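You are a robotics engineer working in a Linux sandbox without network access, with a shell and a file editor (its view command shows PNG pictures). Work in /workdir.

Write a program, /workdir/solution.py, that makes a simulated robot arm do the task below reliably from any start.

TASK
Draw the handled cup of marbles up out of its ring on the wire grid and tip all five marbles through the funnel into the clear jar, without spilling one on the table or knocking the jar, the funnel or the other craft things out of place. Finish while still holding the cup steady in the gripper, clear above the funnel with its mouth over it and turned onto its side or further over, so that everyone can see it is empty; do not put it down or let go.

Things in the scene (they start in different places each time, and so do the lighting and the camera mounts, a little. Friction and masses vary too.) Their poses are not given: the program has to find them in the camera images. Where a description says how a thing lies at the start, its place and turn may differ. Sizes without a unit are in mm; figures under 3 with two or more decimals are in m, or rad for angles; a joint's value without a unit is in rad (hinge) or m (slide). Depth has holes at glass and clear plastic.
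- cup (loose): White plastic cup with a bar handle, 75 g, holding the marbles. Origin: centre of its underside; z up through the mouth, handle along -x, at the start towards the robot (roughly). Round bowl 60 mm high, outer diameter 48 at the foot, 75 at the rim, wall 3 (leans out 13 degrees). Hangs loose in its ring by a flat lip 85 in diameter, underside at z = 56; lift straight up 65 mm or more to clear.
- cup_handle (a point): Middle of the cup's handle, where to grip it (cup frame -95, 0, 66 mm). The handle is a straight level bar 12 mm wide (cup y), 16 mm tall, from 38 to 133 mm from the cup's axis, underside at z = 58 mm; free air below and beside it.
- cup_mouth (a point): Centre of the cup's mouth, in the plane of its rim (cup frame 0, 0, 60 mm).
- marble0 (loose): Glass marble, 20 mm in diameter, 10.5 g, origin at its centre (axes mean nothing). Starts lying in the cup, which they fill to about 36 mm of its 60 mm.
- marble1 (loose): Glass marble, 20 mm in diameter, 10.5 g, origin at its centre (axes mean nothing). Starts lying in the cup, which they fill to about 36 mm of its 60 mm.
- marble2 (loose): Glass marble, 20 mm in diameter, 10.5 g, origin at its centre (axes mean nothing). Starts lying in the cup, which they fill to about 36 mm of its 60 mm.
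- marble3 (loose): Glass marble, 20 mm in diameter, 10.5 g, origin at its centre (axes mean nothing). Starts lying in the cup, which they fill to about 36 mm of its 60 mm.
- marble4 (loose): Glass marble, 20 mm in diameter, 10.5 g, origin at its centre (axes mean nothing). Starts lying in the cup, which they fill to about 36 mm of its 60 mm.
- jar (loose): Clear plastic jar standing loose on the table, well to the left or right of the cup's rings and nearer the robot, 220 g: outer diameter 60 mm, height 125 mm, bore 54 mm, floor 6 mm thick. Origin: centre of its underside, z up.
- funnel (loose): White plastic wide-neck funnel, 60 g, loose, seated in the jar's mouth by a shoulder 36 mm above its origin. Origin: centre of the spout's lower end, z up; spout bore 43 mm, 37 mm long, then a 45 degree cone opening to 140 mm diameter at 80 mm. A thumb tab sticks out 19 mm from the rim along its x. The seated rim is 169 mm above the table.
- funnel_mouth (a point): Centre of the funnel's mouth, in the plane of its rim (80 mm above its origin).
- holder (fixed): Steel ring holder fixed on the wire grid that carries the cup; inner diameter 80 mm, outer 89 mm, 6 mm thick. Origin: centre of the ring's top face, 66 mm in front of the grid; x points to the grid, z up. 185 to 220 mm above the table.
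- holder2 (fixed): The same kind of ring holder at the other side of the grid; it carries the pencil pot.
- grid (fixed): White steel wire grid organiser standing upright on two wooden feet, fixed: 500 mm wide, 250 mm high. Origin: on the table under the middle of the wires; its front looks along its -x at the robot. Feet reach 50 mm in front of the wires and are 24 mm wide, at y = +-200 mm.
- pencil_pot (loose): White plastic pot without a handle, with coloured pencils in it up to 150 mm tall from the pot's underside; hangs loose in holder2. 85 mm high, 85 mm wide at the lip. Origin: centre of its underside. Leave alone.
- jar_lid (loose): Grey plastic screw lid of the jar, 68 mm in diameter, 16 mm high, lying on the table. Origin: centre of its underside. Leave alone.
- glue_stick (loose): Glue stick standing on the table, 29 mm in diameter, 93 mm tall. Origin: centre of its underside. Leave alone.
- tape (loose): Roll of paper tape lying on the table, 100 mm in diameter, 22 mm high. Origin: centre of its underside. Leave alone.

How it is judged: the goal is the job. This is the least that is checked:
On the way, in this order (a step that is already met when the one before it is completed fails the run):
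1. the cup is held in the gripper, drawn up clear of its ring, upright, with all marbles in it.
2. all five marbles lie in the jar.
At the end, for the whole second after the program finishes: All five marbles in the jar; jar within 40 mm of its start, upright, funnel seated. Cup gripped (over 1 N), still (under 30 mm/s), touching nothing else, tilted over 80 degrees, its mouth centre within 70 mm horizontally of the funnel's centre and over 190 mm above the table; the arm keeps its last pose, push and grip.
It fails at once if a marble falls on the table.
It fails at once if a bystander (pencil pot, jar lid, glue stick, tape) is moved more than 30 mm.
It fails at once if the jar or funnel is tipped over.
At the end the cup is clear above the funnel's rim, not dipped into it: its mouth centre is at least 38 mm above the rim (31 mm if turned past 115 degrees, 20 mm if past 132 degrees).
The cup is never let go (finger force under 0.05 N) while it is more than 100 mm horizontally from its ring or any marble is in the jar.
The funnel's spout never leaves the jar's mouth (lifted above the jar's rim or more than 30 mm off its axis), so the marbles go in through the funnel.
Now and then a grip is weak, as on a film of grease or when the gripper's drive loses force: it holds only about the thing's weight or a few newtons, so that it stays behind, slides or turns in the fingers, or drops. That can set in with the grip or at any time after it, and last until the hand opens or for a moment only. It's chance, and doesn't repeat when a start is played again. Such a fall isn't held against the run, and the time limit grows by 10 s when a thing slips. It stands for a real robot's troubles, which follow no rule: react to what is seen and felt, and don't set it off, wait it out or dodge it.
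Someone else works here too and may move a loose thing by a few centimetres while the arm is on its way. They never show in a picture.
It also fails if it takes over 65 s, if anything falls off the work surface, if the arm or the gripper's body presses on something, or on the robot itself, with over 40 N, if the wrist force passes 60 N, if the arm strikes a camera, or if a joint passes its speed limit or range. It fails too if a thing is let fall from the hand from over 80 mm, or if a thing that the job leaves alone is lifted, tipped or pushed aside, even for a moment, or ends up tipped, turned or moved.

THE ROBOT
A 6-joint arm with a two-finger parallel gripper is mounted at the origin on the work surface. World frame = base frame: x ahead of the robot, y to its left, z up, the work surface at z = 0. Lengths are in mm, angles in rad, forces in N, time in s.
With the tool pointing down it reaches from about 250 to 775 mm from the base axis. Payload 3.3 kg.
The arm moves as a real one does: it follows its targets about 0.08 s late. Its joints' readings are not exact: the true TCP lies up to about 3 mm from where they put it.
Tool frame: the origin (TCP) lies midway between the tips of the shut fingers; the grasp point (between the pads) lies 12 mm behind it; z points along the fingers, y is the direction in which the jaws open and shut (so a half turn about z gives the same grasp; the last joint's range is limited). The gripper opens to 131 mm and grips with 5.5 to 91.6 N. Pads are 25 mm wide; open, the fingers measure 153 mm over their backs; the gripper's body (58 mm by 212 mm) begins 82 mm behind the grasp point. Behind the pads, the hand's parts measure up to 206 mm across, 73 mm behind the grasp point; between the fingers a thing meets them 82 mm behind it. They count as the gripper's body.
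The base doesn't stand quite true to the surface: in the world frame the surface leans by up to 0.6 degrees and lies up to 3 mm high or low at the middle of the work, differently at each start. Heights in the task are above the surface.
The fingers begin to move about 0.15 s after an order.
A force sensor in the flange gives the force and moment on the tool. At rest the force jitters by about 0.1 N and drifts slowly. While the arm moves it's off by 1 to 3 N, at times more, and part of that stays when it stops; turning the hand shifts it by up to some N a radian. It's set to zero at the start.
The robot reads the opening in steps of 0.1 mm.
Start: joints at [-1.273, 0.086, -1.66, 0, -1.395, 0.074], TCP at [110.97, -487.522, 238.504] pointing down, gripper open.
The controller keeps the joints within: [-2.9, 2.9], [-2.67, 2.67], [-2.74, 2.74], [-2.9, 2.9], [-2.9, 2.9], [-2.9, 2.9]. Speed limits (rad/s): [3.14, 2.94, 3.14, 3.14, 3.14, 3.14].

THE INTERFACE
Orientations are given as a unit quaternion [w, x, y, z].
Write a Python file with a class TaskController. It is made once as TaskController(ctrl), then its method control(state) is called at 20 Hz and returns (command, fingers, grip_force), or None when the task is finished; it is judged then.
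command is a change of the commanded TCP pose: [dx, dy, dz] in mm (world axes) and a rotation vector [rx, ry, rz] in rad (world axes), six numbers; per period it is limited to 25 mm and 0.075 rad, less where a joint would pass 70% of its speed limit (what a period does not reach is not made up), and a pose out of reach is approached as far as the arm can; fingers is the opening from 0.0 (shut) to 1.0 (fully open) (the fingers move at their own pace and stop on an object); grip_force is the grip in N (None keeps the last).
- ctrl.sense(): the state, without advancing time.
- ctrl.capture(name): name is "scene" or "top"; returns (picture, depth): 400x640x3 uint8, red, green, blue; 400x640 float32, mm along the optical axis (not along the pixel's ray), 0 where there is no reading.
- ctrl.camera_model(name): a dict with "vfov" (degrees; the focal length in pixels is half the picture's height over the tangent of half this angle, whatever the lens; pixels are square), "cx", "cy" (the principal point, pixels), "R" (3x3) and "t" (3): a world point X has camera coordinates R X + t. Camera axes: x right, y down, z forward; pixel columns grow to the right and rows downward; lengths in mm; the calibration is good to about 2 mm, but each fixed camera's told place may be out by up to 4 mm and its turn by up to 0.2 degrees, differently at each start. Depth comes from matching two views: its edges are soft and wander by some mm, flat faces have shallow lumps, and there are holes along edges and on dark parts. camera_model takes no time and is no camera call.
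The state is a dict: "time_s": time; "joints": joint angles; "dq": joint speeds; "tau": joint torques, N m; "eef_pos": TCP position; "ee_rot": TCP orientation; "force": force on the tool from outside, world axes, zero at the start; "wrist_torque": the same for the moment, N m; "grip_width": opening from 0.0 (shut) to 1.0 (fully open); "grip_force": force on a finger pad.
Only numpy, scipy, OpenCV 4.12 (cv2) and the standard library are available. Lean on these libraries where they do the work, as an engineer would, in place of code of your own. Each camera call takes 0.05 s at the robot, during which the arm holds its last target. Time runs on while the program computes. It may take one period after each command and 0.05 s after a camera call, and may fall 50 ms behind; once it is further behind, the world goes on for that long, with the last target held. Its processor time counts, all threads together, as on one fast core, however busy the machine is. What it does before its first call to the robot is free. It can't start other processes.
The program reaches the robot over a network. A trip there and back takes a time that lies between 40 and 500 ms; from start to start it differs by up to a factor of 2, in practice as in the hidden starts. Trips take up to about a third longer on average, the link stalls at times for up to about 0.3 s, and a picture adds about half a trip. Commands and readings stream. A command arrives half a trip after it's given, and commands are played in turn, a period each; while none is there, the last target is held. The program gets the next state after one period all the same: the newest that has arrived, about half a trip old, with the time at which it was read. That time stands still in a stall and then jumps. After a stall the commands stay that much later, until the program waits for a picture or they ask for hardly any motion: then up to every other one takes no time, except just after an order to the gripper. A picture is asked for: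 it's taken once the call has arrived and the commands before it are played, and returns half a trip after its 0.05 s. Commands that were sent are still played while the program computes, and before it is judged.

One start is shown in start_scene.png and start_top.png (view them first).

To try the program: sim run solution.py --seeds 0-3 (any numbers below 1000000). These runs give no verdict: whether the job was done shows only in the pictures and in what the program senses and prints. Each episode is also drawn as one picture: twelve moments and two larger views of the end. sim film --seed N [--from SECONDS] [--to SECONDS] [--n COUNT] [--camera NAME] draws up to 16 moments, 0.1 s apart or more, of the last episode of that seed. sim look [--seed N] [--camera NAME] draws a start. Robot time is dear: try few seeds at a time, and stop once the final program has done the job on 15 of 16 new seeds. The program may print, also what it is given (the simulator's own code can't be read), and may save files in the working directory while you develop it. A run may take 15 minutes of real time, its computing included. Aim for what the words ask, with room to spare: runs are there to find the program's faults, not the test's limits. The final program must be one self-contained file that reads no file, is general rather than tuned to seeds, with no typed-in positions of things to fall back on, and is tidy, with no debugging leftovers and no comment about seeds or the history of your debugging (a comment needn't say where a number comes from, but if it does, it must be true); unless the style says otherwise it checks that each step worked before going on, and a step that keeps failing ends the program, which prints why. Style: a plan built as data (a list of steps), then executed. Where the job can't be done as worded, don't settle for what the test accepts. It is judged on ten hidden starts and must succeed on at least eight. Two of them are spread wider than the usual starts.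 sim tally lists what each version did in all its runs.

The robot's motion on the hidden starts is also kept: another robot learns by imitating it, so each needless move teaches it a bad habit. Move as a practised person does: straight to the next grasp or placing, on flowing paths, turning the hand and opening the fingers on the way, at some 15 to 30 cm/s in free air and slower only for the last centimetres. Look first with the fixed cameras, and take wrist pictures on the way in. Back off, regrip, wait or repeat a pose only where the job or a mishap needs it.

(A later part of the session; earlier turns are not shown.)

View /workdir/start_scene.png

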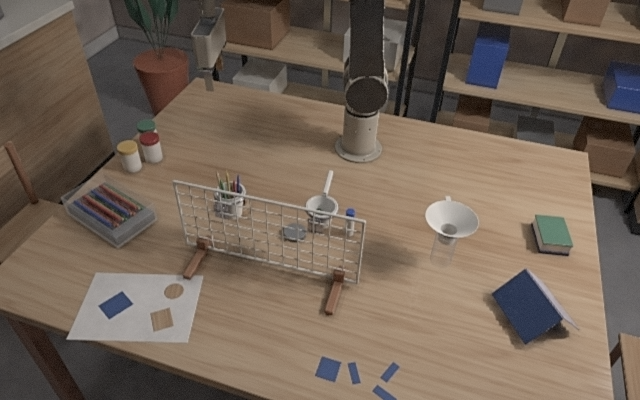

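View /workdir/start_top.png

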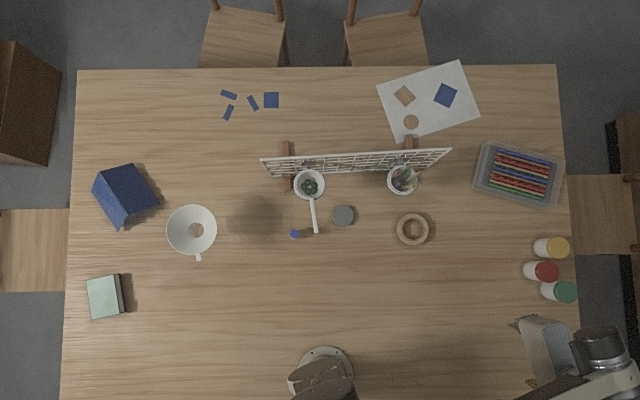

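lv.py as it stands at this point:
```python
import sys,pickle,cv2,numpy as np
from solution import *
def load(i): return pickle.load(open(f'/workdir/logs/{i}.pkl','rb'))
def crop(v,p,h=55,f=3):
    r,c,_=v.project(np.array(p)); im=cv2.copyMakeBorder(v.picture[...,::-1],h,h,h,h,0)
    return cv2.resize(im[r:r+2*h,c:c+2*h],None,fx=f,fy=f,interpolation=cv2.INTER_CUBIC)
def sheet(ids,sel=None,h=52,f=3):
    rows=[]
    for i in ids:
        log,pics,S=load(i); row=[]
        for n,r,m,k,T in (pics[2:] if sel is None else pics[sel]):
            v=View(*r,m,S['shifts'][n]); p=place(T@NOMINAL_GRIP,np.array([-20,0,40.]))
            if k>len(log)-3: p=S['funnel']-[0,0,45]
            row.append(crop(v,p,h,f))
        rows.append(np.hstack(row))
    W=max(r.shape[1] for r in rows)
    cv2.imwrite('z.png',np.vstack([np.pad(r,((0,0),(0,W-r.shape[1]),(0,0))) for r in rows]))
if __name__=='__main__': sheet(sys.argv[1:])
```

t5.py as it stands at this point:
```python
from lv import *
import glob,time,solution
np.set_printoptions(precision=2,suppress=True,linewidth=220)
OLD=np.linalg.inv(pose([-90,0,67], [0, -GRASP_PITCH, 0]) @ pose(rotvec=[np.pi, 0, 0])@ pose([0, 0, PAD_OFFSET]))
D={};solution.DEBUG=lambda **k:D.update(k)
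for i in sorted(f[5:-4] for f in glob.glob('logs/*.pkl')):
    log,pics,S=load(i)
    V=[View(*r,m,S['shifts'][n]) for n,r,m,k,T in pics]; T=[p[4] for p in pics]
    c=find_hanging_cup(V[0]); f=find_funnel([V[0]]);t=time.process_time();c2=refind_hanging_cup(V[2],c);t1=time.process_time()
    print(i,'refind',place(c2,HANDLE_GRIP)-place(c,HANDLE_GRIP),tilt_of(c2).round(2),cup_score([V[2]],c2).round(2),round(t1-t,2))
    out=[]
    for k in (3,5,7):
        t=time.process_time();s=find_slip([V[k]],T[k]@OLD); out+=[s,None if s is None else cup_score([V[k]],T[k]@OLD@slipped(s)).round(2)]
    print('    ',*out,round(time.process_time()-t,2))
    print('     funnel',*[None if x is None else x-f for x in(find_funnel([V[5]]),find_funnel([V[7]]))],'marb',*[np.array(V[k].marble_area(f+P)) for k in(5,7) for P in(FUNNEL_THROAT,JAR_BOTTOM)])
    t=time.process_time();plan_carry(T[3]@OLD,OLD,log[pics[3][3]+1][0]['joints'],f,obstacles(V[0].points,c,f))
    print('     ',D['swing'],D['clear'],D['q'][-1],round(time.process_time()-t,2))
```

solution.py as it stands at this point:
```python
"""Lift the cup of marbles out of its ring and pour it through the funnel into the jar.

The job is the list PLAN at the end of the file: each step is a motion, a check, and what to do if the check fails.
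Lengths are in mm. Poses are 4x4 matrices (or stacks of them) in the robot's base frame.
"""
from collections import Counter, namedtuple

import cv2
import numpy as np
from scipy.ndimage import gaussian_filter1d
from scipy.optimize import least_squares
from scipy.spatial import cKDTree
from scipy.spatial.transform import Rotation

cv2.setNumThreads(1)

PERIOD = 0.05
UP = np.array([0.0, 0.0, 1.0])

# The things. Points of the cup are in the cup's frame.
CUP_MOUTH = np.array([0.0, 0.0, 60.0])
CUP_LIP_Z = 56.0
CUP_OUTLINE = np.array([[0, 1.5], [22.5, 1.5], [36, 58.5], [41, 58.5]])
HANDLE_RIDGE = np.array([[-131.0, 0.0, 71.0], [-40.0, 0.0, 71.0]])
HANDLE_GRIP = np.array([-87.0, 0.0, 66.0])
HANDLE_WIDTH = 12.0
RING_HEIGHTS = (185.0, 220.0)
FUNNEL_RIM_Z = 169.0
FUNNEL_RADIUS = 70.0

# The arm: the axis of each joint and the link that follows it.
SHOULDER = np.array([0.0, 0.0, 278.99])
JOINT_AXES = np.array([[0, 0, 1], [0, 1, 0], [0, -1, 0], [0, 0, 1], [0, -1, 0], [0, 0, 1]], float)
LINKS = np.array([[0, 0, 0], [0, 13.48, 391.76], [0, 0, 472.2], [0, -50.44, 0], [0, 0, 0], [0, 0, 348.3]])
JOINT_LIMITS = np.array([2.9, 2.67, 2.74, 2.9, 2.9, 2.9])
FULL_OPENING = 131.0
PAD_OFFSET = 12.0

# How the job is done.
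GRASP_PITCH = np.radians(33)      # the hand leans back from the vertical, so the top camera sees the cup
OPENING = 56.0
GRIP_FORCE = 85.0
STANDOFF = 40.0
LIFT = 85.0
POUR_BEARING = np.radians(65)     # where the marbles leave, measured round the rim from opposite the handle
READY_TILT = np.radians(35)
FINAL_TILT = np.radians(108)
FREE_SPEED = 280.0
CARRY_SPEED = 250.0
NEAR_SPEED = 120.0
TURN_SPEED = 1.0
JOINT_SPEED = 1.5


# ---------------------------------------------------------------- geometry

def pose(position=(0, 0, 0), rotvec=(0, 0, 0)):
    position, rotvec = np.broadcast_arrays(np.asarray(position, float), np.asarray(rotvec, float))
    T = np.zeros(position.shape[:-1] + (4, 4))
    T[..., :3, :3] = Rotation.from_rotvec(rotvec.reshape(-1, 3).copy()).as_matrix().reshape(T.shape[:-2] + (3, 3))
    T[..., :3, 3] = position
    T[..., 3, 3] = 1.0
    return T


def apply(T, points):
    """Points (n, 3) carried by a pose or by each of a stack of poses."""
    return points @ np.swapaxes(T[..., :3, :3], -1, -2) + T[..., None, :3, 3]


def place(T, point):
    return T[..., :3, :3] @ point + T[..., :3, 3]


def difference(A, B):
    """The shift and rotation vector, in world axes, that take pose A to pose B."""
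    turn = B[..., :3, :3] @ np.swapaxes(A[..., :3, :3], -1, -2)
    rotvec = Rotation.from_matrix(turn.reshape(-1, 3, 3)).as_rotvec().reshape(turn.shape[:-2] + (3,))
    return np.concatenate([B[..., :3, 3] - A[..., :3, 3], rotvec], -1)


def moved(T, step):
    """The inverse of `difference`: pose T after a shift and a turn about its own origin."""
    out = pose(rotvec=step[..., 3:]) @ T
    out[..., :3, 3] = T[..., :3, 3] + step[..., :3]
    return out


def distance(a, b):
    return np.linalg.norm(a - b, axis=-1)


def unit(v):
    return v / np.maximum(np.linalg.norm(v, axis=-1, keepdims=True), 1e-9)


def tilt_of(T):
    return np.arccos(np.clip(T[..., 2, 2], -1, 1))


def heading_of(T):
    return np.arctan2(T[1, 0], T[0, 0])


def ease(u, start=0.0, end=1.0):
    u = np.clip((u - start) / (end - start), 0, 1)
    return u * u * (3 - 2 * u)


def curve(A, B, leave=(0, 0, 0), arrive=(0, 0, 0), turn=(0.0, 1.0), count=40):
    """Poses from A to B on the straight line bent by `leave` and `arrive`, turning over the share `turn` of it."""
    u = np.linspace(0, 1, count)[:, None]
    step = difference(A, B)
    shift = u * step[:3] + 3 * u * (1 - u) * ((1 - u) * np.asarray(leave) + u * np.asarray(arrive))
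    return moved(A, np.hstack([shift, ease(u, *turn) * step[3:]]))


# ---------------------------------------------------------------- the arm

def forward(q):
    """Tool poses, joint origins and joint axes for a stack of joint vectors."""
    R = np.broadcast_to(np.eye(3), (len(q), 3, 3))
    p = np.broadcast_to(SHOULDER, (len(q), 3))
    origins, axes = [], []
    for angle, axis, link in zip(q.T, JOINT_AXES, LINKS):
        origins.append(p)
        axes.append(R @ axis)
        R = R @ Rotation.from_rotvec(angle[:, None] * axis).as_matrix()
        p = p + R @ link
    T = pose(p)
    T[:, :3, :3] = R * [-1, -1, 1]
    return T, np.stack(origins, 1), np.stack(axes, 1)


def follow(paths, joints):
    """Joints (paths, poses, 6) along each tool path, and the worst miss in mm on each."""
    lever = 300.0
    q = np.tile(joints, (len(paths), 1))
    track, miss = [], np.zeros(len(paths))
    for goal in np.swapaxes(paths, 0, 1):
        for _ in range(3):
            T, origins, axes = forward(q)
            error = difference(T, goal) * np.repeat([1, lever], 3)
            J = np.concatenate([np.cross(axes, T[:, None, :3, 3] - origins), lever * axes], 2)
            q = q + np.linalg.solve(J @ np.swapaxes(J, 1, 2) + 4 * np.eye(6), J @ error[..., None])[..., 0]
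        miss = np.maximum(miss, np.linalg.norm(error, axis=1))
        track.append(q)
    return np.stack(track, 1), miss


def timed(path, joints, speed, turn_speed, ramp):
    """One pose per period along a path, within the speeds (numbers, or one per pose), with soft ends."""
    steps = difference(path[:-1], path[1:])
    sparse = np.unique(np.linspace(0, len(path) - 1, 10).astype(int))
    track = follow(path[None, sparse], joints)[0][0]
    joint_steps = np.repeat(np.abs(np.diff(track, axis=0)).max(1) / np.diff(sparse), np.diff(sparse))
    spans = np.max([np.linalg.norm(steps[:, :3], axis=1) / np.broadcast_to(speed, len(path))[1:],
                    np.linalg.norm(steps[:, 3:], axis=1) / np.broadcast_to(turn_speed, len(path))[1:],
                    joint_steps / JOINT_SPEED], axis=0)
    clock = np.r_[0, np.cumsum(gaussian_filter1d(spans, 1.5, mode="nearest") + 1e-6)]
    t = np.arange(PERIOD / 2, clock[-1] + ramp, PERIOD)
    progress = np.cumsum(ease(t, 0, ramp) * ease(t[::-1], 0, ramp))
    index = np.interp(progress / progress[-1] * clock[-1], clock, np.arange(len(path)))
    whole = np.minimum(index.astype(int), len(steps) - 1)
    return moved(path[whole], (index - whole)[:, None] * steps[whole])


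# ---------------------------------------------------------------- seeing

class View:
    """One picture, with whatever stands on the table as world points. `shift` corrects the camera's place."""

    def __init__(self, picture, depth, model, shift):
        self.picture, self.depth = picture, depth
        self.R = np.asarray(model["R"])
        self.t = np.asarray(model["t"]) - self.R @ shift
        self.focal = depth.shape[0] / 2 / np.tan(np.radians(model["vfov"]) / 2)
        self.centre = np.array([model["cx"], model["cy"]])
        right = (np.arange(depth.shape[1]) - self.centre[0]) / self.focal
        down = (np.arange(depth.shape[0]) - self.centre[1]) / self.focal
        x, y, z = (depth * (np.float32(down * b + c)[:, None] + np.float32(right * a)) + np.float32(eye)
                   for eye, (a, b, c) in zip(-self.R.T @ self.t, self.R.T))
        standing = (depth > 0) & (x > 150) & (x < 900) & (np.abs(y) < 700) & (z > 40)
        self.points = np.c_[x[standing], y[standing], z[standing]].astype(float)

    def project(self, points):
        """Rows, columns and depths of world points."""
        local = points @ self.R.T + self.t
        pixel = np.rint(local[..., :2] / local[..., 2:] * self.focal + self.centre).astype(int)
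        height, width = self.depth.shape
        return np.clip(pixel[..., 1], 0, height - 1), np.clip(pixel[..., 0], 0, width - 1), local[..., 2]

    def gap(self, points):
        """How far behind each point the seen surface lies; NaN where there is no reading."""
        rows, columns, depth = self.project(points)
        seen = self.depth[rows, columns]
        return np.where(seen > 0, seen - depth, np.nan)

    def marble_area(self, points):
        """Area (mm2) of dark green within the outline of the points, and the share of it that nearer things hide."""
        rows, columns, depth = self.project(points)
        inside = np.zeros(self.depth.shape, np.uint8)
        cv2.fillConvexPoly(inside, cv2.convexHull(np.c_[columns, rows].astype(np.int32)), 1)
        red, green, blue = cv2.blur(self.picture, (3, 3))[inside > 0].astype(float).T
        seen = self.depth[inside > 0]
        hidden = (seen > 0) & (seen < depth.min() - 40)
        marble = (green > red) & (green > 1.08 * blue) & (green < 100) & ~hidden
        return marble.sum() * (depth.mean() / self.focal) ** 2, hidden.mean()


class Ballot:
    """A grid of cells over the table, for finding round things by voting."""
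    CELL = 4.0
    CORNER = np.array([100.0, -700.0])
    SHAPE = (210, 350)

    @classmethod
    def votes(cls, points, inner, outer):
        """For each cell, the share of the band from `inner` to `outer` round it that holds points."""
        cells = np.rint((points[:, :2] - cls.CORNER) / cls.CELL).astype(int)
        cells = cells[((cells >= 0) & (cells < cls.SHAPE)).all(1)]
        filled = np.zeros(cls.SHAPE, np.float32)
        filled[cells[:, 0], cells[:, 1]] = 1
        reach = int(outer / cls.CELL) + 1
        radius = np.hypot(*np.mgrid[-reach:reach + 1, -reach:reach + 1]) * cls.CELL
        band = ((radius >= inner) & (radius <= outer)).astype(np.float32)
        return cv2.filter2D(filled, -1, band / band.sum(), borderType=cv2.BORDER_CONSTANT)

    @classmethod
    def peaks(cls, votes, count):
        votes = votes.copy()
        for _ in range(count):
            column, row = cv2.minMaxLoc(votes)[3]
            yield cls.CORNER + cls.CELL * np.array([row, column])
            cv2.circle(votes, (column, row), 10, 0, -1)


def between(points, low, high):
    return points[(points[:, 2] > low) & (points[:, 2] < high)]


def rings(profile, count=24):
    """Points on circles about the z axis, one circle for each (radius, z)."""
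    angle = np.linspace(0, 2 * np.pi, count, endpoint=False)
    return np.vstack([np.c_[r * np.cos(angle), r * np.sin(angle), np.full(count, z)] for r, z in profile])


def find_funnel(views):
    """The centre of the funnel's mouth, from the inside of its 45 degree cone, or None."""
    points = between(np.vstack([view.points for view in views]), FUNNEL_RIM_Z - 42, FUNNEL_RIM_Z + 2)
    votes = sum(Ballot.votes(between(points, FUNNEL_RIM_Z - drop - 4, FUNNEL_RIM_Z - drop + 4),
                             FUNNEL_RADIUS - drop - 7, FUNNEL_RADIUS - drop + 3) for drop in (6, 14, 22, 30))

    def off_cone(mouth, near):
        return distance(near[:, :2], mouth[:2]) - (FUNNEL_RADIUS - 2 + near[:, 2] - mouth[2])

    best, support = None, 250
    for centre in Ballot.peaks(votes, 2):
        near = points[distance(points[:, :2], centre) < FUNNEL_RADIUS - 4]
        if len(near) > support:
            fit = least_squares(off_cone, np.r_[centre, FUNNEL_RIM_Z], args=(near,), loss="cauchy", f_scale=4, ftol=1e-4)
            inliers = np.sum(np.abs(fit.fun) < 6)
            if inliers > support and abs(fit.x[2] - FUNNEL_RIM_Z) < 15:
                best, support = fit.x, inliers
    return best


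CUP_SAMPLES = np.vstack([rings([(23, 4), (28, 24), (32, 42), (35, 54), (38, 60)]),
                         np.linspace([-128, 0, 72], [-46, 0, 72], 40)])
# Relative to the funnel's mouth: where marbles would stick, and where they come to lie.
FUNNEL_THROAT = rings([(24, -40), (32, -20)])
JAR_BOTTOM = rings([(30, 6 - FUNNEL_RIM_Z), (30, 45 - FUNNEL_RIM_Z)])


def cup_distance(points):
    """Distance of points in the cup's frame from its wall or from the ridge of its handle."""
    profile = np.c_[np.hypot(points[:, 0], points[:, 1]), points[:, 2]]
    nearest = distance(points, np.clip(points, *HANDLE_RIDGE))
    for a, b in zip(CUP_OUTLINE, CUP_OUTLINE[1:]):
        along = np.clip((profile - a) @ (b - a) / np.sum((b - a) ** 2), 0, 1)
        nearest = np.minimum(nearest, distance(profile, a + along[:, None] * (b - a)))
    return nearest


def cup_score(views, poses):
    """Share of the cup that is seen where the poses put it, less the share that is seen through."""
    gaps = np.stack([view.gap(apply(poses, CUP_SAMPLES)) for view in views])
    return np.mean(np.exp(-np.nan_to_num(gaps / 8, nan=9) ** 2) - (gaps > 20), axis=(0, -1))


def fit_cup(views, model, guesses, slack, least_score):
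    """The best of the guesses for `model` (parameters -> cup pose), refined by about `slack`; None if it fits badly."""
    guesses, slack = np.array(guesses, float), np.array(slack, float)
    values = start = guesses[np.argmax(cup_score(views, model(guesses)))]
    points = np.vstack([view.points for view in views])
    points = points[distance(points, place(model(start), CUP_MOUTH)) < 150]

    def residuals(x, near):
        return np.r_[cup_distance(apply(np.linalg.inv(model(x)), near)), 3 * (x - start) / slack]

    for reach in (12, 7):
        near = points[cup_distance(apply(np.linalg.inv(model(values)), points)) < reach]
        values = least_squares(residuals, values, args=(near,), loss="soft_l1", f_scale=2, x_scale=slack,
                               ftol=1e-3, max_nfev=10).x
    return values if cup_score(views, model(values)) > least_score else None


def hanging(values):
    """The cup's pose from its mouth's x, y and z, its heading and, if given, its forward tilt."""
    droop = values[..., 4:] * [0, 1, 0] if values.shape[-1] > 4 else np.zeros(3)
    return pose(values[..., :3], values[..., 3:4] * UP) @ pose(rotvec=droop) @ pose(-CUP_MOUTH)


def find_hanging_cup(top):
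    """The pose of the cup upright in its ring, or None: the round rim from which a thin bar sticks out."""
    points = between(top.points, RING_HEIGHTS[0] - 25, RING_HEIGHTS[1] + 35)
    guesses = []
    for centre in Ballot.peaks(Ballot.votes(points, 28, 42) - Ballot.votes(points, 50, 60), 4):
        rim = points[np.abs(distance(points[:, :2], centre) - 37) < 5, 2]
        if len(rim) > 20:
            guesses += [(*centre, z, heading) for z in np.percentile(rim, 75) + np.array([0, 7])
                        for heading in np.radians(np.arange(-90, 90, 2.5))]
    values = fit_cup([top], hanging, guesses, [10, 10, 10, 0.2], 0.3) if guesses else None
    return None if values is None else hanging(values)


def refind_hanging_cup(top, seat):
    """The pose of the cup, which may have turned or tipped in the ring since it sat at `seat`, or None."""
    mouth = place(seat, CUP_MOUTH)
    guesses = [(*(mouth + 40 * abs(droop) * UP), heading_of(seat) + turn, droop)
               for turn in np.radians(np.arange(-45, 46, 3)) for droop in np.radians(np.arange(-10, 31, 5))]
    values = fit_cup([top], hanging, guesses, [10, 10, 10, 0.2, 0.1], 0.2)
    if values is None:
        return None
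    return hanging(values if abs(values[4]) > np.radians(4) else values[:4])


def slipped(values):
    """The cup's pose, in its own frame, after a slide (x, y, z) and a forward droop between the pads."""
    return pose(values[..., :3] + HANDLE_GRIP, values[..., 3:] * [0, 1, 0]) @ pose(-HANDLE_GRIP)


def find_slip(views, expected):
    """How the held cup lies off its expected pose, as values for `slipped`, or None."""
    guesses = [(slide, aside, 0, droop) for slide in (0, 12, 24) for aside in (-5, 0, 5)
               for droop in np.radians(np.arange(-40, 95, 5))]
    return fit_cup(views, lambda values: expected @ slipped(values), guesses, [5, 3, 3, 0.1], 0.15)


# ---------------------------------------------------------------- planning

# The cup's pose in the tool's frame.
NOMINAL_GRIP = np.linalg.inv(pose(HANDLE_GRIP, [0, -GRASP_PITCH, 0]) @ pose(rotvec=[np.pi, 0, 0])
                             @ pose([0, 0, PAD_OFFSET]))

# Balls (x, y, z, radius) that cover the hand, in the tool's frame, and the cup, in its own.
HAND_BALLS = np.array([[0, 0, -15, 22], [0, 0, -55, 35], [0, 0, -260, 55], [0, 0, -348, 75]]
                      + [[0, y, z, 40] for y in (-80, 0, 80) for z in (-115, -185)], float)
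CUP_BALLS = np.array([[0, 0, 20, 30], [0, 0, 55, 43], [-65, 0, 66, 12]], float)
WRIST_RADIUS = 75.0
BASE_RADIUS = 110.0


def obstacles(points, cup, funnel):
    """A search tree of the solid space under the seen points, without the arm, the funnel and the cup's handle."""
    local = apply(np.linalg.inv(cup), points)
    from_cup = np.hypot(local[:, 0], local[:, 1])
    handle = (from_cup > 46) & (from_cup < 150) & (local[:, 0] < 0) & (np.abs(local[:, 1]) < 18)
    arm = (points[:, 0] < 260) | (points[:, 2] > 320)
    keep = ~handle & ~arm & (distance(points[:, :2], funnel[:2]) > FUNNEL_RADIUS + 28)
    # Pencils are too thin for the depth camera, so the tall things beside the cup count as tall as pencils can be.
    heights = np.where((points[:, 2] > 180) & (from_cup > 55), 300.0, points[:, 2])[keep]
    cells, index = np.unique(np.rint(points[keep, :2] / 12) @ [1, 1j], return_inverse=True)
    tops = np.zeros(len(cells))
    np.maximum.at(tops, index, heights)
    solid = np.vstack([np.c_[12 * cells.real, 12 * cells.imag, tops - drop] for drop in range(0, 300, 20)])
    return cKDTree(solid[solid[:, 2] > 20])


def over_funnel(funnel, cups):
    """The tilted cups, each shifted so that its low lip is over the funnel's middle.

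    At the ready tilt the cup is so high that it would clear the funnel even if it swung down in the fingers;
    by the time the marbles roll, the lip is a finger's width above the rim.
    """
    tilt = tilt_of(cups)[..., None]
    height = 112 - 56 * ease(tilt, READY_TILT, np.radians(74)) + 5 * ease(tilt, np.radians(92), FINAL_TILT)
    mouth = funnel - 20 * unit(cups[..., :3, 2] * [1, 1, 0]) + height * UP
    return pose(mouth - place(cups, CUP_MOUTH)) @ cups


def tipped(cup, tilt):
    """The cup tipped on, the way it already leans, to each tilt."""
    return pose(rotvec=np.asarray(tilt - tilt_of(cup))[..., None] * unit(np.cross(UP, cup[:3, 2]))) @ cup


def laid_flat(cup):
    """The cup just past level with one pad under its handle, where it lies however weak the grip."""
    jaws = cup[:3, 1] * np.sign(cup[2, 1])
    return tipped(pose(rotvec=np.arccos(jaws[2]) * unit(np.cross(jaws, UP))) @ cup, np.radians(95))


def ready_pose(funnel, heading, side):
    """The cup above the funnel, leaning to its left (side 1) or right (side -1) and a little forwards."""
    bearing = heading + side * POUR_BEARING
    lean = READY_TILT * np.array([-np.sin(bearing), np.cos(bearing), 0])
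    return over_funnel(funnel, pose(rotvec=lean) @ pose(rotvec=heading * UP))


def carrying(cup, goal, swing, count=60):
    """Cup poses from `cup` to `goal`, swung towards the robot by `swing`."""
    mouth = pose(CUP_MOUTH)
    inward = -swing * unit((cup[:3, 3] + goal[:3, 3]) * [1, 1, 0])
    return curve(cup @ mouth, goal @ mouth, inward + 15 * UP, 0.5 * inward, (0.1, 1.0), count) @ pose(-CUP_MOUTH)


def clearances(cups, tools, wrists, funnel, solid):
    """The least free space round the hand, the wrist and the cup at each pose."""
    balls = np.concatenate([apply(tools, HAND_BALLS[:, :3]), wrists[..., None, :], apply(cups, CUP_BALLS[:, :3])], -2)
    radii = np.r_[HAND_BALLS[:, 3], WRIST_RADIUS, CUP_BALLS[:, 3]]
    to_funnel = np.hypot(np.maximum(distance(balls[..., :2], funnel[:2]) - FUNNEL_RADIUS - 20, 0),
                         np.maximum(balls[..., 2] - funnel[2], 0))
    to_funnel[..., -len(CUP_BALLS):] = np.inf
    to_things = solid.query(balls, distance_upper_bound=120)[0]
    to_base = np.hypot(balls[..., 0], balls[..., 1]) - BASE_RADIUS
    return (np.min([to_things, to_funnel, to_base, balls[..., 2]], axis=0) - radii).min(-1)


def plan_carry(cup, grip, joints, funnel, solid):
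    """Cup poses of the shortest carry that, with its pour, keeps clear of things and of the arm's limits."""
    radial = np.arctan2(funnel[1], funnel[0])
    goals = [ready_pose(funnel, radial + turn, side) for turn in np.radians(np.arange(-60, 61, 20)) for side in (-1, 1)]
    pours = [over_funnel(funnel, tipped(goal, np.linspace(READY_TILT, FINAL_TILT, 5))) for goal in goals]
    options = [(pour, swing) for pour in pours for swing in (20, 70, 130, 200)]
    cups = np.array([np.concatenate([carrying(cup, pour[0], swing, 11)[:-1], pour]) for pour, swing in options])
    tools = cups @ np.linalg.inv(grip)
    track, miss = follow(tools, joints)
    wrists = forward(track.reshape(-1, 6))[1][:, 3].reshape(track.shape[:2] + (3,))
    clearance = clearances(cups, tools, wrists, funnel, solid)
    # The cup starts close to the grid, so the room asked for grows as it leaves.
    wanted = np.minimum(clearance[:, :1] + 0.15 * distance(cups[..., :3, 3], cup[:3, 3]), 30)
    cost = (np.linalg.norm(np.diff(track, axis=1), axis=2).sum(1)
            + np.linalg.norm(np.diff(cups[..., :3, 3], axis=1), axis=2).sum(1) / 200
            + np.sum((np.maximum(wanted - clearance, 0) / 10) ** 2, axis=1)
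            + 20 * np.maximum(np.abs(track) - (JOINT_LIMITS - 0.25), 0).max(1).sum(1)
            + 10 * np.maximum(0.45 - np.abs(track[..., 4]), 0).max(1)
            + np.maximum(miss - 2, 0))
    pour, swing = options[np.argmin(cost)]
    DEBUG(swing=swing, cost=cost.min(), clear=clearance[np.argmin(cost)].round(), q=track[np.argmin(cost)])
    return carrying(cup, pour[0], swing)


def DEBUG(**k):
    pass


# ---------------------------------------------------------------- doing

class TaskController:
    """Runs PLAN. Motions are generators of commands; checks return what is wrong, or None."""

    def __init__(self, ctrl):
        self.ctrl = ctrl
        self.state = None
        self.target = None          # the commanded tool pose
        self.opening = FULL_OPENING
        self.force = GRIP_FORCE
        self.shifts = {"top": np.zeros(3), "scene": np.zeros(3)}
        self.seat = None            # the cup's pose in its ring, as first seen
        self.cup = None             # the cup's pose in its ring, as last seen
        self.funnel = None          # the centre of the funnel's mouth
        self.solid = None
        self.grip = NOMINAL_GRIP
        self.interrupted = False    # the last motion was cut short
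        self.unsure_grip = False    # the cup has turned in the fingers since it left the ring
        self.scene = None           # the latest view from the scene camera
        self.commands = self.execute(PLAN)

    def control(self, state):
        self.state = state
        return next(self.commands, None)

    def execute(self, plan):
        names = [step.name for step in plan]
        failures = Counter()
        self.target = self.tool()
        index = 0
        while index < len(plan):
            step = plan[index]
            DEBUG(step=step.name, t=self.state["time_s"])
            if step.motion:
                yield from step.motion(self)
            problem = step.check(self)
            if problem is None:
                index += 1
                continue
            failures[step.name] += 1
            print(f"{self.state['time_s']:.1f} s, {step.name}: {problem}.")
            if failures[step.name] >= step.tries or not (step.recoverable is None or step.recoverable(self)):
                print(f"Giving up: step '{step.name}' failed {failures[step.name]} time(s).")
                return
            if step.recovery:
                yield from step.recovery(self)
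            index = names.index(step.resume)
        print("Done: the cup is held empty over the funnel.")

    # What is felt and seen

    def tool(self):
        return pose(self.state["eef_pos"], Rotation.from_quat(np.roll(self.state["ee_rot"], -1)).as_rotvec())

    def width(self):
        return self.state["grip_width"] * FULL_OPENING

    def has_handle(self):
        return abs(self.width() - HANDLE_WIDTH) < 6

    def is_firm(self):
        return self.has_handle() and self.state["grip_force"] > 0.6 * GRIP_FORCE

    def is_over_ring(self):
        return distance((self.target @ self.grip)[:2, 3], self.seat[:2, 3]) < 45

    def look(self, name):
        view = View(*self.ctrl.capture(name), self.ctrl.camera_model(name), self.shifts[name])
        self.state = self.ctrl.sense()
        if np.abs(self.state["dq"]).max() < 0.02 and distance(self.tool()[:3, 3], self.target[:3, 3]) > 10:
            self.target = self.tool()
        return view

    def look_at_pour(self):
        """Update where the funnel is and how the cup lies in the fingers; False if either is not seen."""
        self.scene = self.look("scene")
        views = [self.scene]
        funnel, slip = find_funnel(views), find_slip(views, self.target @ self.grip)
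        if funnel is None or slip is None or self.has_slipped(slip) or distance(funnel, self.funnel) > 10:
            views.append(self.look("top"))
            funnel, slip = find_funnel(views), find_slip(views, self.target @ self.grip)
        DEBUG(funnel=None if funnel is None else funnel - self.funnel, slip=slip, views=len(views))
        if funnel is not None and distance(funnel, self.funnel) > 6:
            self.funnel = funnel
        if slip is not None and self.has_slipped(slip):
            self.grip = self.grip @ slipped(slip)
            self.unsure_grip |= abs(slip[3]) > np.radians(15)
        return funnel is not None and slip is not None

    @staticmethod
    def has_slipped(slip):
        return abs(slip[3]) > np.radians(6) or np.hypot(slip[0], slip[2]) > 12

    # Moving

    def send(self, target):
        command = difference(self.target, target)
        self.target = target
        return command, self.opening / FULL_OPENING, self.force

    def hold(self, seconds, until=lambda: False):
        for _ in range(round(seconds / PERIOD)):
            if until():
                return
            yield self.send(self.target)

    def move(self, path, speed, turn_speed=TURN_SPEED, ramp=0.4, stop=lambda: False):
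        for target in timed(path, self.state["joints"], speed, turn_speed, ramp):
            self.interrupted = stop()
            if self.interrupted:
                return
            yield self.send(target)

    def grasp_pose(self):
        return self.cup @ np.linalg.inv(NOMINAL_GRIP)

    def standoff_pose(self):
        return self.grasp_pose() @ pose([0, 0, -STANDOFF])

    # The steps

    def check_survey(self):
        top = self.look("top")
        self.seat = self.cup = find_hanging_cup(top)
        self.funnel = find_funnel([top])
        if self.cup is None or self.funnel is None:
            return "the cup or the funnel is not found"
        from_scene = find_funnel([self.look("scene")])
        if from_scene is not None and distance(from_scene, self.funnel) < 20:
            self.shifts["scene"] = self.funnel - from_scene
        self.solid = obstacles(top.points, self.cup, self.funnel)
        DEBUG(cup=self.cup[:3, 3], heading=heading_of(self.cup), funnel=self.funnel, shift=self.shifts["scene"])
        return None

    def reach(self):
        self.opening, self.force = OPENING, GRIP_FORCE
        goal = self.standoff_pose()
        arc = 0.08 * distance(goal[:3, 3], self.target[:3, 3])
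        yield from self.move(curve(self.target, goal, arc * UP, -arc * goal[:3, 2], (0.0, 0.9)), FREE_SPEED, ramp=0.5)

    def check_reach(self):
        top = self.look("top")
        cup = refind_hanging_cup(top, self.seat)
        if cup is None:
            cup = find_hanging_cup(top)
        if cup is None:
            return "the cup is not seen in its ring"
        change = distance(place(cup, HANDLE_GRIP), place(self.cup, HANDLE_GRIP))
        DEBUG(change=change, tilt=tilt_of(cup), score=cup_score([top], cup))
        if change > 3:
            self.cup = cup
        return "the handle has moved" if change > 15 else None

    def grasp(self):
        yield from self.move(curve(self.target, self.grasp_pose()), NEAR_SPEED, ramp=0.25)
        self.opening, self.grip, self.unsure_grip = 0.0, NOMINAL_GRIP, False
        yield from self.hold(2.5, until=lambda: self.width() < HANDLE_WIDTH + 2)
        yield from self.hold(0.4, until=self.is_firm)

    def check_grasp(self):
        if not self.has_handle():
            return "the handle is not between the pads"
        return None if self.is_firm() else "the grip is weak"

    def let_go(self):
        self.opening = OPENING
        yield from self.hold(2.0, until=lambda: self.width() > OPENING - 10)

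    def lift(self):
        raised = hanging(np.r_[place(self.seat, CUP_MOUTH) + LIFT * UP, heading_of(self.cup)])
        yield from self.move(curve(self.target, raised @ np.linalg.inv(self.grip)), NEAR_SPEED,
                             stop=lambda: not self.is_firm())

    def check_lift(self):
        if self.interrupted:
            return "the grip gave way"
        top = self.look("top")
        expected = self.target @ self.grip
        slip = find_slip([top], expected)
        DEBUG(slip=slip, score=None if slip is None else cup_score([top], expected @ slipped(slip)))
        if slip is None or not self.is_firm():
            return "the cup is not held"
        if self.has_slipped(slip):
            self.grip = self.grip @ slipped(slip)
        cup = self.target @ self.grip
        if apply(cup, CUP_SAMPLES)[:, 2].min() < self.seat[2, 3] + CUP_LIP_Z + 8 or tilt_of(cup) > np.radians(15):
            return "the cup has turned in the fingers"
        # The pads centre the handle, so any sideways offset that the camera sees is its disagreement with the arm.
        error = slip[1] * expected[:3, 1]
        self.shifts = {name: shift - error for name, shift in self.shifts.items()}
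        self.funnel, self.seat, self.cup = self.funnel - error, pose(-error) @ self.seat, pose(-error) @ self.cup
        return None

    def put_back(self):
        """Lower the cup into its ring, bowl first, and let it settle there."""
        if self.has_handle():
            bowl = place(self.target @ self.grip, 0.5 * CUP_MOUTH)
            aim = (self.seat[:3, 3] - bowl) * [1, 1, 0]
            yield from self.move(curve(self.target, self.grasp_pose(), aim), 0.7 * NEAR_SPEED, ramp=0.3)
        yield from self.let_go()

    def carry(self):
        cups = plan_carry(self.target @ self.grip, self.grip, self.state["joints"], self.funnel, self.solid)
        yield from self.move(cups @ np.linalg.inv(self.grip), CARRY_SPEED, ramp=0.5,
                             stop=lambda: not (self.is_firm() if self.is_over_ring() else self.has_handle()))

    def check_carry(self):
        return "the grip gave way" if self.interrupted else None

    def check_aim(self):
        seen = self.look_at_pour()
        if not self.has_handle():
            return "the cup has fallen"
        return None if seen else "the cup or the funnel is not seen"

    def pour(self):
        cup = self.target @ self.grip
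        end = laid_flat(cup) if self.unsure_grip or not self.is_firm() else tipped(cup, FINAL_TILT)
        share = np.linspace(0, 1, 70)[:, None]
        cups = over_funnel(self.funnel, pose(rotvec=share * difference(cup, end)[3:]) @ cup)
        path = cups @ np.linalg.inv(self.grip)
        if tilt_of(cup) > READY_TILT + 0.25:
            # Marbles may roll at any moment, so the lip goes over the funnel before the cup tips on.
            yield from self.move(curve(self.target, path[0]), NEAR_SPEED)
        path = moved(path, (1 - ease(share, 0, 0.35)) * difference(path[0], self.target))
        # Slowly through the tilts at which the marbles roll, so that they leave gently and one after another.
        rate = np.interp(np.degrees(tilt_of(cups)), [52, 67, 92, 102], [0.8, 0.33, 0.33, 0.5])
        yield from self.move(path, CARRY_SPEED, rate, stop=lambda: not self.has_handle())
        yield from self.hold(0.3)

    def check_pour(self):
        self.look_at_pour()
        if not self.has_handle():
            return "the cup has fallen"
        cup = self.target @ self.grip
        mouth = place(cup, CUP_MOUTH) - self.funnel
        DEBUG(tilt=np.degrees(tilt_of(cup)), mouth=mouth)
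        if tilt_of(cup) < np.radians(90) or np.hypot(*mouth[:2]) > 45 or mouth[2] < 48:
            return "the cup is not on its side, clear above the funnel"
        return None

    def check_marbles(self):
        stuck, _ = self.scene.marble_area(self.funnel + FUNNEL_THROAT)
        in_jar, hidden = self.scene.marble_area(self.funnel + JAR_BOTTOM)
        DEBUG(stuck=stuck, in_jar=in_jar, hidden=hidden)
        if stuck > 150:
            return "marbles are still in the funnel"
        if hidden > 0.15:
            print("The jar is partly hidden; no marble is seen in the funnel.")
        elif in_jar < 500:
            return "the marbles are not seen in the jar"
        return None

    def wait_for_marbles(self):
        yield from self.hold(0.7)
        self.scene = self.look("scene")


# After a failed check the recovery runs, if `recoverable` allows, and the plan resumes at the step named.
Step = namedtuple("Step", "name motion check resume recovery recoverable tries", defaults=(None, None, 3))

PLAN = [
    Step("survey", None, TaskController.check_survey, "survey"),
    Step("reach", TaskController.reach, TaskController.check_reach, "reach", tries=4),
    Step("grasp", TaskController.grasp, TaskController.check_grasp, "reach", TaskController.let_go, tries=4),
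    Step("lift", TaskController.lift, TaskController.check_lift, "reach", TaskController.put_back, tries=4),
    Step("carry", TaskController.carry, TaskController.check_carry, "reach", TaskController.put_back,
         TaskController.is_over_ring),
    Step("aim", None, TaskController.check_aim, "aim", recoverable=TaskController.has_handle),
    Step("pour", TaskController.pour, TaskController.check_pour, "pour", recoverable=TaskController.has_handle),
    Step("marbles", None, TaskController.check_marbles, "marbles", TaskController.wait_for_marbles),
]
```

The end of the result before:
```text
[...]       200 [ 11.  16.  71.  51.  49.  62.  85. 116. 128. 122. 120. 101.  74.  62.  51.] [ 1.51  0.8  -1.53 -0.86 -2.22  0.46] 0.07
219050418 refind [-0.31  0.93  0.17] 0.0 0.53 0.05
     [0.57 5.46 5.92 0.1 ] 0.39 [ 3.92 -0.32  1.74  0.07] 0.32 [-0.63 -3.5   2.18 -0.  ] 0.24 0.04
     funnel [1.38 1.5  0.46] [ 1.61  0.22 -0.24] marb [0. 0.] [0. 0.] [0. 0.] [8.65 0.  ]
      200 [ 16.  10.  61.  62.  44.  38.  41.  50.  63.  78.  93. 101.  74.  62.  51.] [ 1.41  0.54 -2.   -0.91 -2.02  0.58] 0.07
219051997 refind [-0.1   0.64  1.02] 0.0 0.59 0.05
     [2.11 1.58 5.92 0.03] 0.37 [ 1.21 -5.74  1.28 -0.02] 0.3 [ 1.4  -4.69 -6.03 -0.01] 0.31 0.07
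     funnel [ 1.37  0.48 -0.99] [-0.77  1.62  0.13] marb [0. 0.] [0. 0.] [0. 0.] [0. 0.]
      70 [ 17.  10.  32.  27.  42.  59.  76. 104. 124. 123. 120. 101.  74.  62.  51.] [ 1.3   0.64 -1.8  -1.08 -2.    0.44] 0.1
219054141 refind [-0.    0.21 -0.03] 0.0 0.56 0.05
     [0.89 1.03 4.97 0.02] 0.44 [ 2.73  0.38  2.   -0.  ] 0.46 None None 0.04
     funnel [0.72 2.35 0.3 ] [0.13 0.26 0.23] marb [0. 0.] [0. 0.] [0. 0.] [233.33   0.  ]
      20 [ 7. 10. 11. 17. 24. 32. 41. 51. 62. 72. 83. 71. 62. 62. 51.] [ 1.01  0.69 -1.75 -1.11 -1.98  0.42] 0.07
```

```bash
cd /workdir; python3 - <<'E'
s=open('solution.py').read()
s=s.replace('''        self.points = np.c_[x[standing], y[standing], z[standing]].astype(float)
''','''        self.points = np.c_[x[standing], y[standing], z[standing]].astype(float)
        self.nearest = cv2.erode(np.where(depth > 0, depth, np.float32(1e4)), np.ones((3, 3), np.uint8))
''')
a=s.index('    def gap(');b=s.index('    def marble_area')
s=s[:a]+'''    def support(self, points):
        """Up to 1 for points that lie on the seen surface, -1 for those that the camera sees past, else 0."""
        rows, columns, depth = self.project(points)
        seen = self.depth[rows, columns]
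        return np.exp(-((seen - depth) / 8) ** 2) - ((seen > 0) & (self.nearest[rows, columns] > depth + 20))

'''+s[b:]
a=s.index('    gaps = np.stack');b=s.index('def fit_cup')
s=s[:a]+'''    samples = apply(poses, CUP_SAMPLES)
    return np.mean([view.support(samples) for view in views], axis=(0, -1))


'''+s[b:]
s=s.replace("[[0, 0, 20, 30], [0, 0, 55, 43]","[[0, 0, 26, 29], [0, 0, 55, 43]")
s=s.replace("axis=2).sum(1) / 200","axis=2).sum(1) / 100")
s=s.replace("abs(slip[3]) > np.radians(6) or","abs(slip[3]) > np.radians(8) or")
open('solution.py','w').write(s)
E
OMP_NUM_THREADS=1 python3 t5.py | grep -v -e funnel; cat > t6.py <<'E'
from lv import *
import glob
np.set_printoptions(precision=2,suppress=True,linewidth=220)
ims=[]
for i in sorted(f[5:-4] for f in glob.glob('logs/*.pkl'))[:12]:
    log,pics,S=load(i); n,r,m,k,T=pics[7]; v=View(*r,m,S['shifts'][n]); v0=View(*pics[1][1],m,S['shifts'][n])
    p=S['funnel']-[0,0,150]; a=cv2.blur(crop(v,p,14,1),(3,3)).reshape(-1,3).astype(float); b=cv2.blur(crop(v0,p,14,1),(3,3)).reshape(-1,3).astype(float)
    o=np.argsort(a[:,2]/b[:,2]); print(i,a[o[:30]].mean(0),a[o[60:90]].mean(0),b[o[:30]].mean(0), np.percentile(b[:,1]/b[:,2],[5,50,95]))
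    ims.append(crop(v,p+[0,0,60],40,4))
cv2.imwrite('z.png',np.vstack([np.hstack(ims[:6]),np.hstack(ims[6:])]))
E
python3 t6.py
```

View /workdir/z.png

```text
218884964 refind [ 0.65 -0.38 -0.45] 0.0 0.64 0.05
     [2.03 1.43 2.97 0.  ] 0.56 [ 1.06 -3.53  1.93 -0.  ] 0.43 [-1.22 -4.03 -1.69 -0.04] 0.35 0.04
      70 [18. 19. 34. 48. 42. 35. 28. 30. 35. 49. 65. 65. 65. 62. 51.] [ 1.11  0.87 -1.41 -0.94 -2.23  0.38] 0.08
218884968 refind [-0.78  1.74  0.92] 0.0 0.56 0.05
     [-0.88 -0.1   3.48 -0.01] 0.53 [-1.06  4.99 -1.66 -0.04] 0.16 [-0.74  3.63 -8.41 -0.01] 0.39 0.05
      20 [14. 19. 24. 28. 35. 37. 36. 34. 34. 38. 46. 46. 45. 45. 45.] [-1.06  0.79 -1.37  1.29 -2.03 -0.11] 0.08
218885214 refind [-0.3   0.35  1.06] 0.0 0.49 0.04
     [1.   0.62 4.51 0.03] 0.43 [-0.03 -6.78 -1.27 -0.04] 0.36 [-0.86 -8.   -5.16 -0.06] 0.47 0.04
      130 [ 13.  27.  56.  62.  54.  47.  50.  65.  87. 128. 120. 101.  74.  62.  51.] [ 1.21  0.58 -1.92 -1.45 -1.71  0.41] 0.07
218885276 refind [-1.93  0.39  0.61] 0.0 0.48 0.06
     [2.41 6.18 5.06 0.02] 0.47 [-2.75  1.71 -4.98  0.  ] 0.22 [ 2.55 -6.74 -5.86  0.01] 0.37 0.04
      20 [  7.  23.  26.  38.  55.  64.  74. 139. 130. 123. 120. 101.  74.  62.  51.] [-1.17  0.85 -1.27  1.33 -2.02 -0.06] 0.06
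218983258 refind [ 0.31 -1.09 -0.62] 0.0 0.63 0.05
     [0.14 3.85 3.05 0.01] 0.51 [ 0.44 -0.23  4.09  0.01] 0.47 [-1.34 -0.4  -0.5  -0.03] 0.41 0.03
      130 [ 19.  24.  41.  39.  30.  24.  38.  67. 105. 125. 120. 101.  74.  62.  51.] [-1.2   0.66 -1.61  1.18 -2.05 -0.26] 0.12
218983326 refind [-0.02 -0.5  -0.33] 0.0 0.6 0.06
     [-0.03  0.17  3.03 -0.  ] 0.46 [-1.99  2.93  0.92 -0.05] 0.33 [-4.58  2.52 -1.41 -0.1 ] 0.32 0.06
      20 [  9.  26.  54.  42.  38.  41.  45.  62.  90. 122. 120. 101.  74.  62.  51.] [ 1.53  0.62 -1.85 -1.04 -2.    0.48] 0.06
218983502 refind [-0.61  0.7   0.85] 0.0 0.58 0.05
     [ 0.74 -0.26  4.51  0.  ] 0.54 [ 0.93 -1.07  1.55  0.01] 0.38 [-0.4   2.39 -2.82 -0.05] 0.38 0.03
      20 [ 10.  23.  36.  49.  38.  35.  42.  58.  80. 105. 120. 101.  74.  62.  51.] [ 1.51  0.58 -1.92 -0.99 -2.01  0.52] 0.08
218983822 refind [-0.09  0.34  0.05] 0.0 0.63 0.05
     [1.8  2.5  5.66 0.03] 0.57 [ 1.24 -2.25  1.87 -0.01] 0.52 [ 0.23 -1.46 -2.51 -0.05] 0.19 0.05
      200 [ 16.  16.  55.  88. 100.  98. 105. 119. 127. 123. 120. 101.  74.  62.  51.] [ 1.18  0.66 -1.78 -1.09 -1.99  0.44] 0.09
219047289 refind [-1.1  -1.18  0.25] 0.0 0.57 0.06
     [-0.14  1.63  4.04  0.02] 0.52 [-0.46 -5.18 -0.12 -0.02] 0.38 [-2.1  -6.19 -3.96 -0.05] 0.4 0.04
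      20 [ 11.  12.  29.  59. 119. 110. 106. 107. 113. 120. 120. 101.  74.  62.  51.] [ 1.63  0.6  -1.89 -1.01 -2.    0.5 ] 0.08
219050418 refind [-0.45  1.04  0.09] 0.0 0.53 0.05
     [0.57 5.46 5.92 0.1 ] 0.41 [ 3.92 -0.32  1.74  0.07] 0.39 [-0.63 -3.5   2.18 -0.  ] 0.31 0.06
      200 [ 18.  15.  64.  62.  44.  38.  41.  50.  63.  78.  93. 101.  74.  62.  51.] [ 1.41  0.54 -2.   -0.91 -2.02  0.58] 0.07
219051997 refind [-0.1   0.64  1.02] 0.0 0.59 0.04
     [2.11 1.58 5.92 0.03] 0.41 [ 1.21 -5.74  1.28 -0.02] 0.37 [ 1.4  -4.69 -6.03 -0.01] 0.36 0.04
      70 [ 18.  16.  32.  27.  42.  59.  76. 104. 124. 123. 120. 101.  74.  62.  51.] [ 1.3   0.64 -1.8  -1.08 -2.    0.44] 0.07
219054141 refind [-0.    0.21 -0.03] 0.0 0.57 0.03
     [0.84 1.03 4.73 0.02] 0.47 [ 2.73  0.38  2.   -0.  ] 0.51 [-2.35 -1.72 -4.17 -0.09] 0.17 0.03
      20 [ 7. 16. 17. 23. 30. 38. 47. 57. 67. 77. 89. 76. 66. 62. 51.] [ 1.01  0.69 -1.75 -1.11 -1.98  0.42] 0.07
218884964 [66.7  80.33 79.8 ] [78.1 92.8 97. ] [109.1  127.23 149.03] [0.85 0.87 0.93]
218884968 [60.8  72.7  73.47] [68.1  80.6  83.63] [ 92.   107.1  120.47] [0.86 0.88 0.91]
218885214 [65.07 82.23 87.8 ] [70.5  87.63 95.  ] [117.4  141.7  165.83] [0.84 0.86 0.89]
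218885276 [68.17 79.07 76.43] [72.3  84.2  84.73] [110.2  128.23 144.53] [0.85 0.87 0.91]
218983258 [68.9 78.9 77.9] [ 99.83 108.67 111.4 ] [ 93.53 105.1  116.77] [0.86 0.92 0.96]
218983326 [61.4  77.37 78.03] [67.17 84.03 89.57] [108.6  132.13 158.83] [0.82 0.83 0.85]
218983502 [65.93 83.7  83.97] [77.2  94.3  96.07] [105.63 127.8  153.9 ] [0.81 0.84 0.88]
218983822 [62.2  75.33 74.7 ] [66.9  79.87 81.77] [112.27 133.03 156.07] [0.84 0.86 0.88]
219047289 [65.73 83.37 89.33] [73.53 91.77 99.87] [118.67 142.37 168.07] [0.84 0.85 0.88]
219050418 [67.13 79.8  81.67] [74.03 86.97 92.17] [102.6  120.03 143.53] [0.81 0.84 0.89]
219051997 [61.83 76.57 82.67] [69.03 83.8  91.  ] [104.83 126.2  149.03] [0.84 0.85 0.88]
219054141 [53.7 66.7 66.7] [68.7  82.   84.83] [105.7  126.97 153.37] [0.82 0.84 0.88]
```

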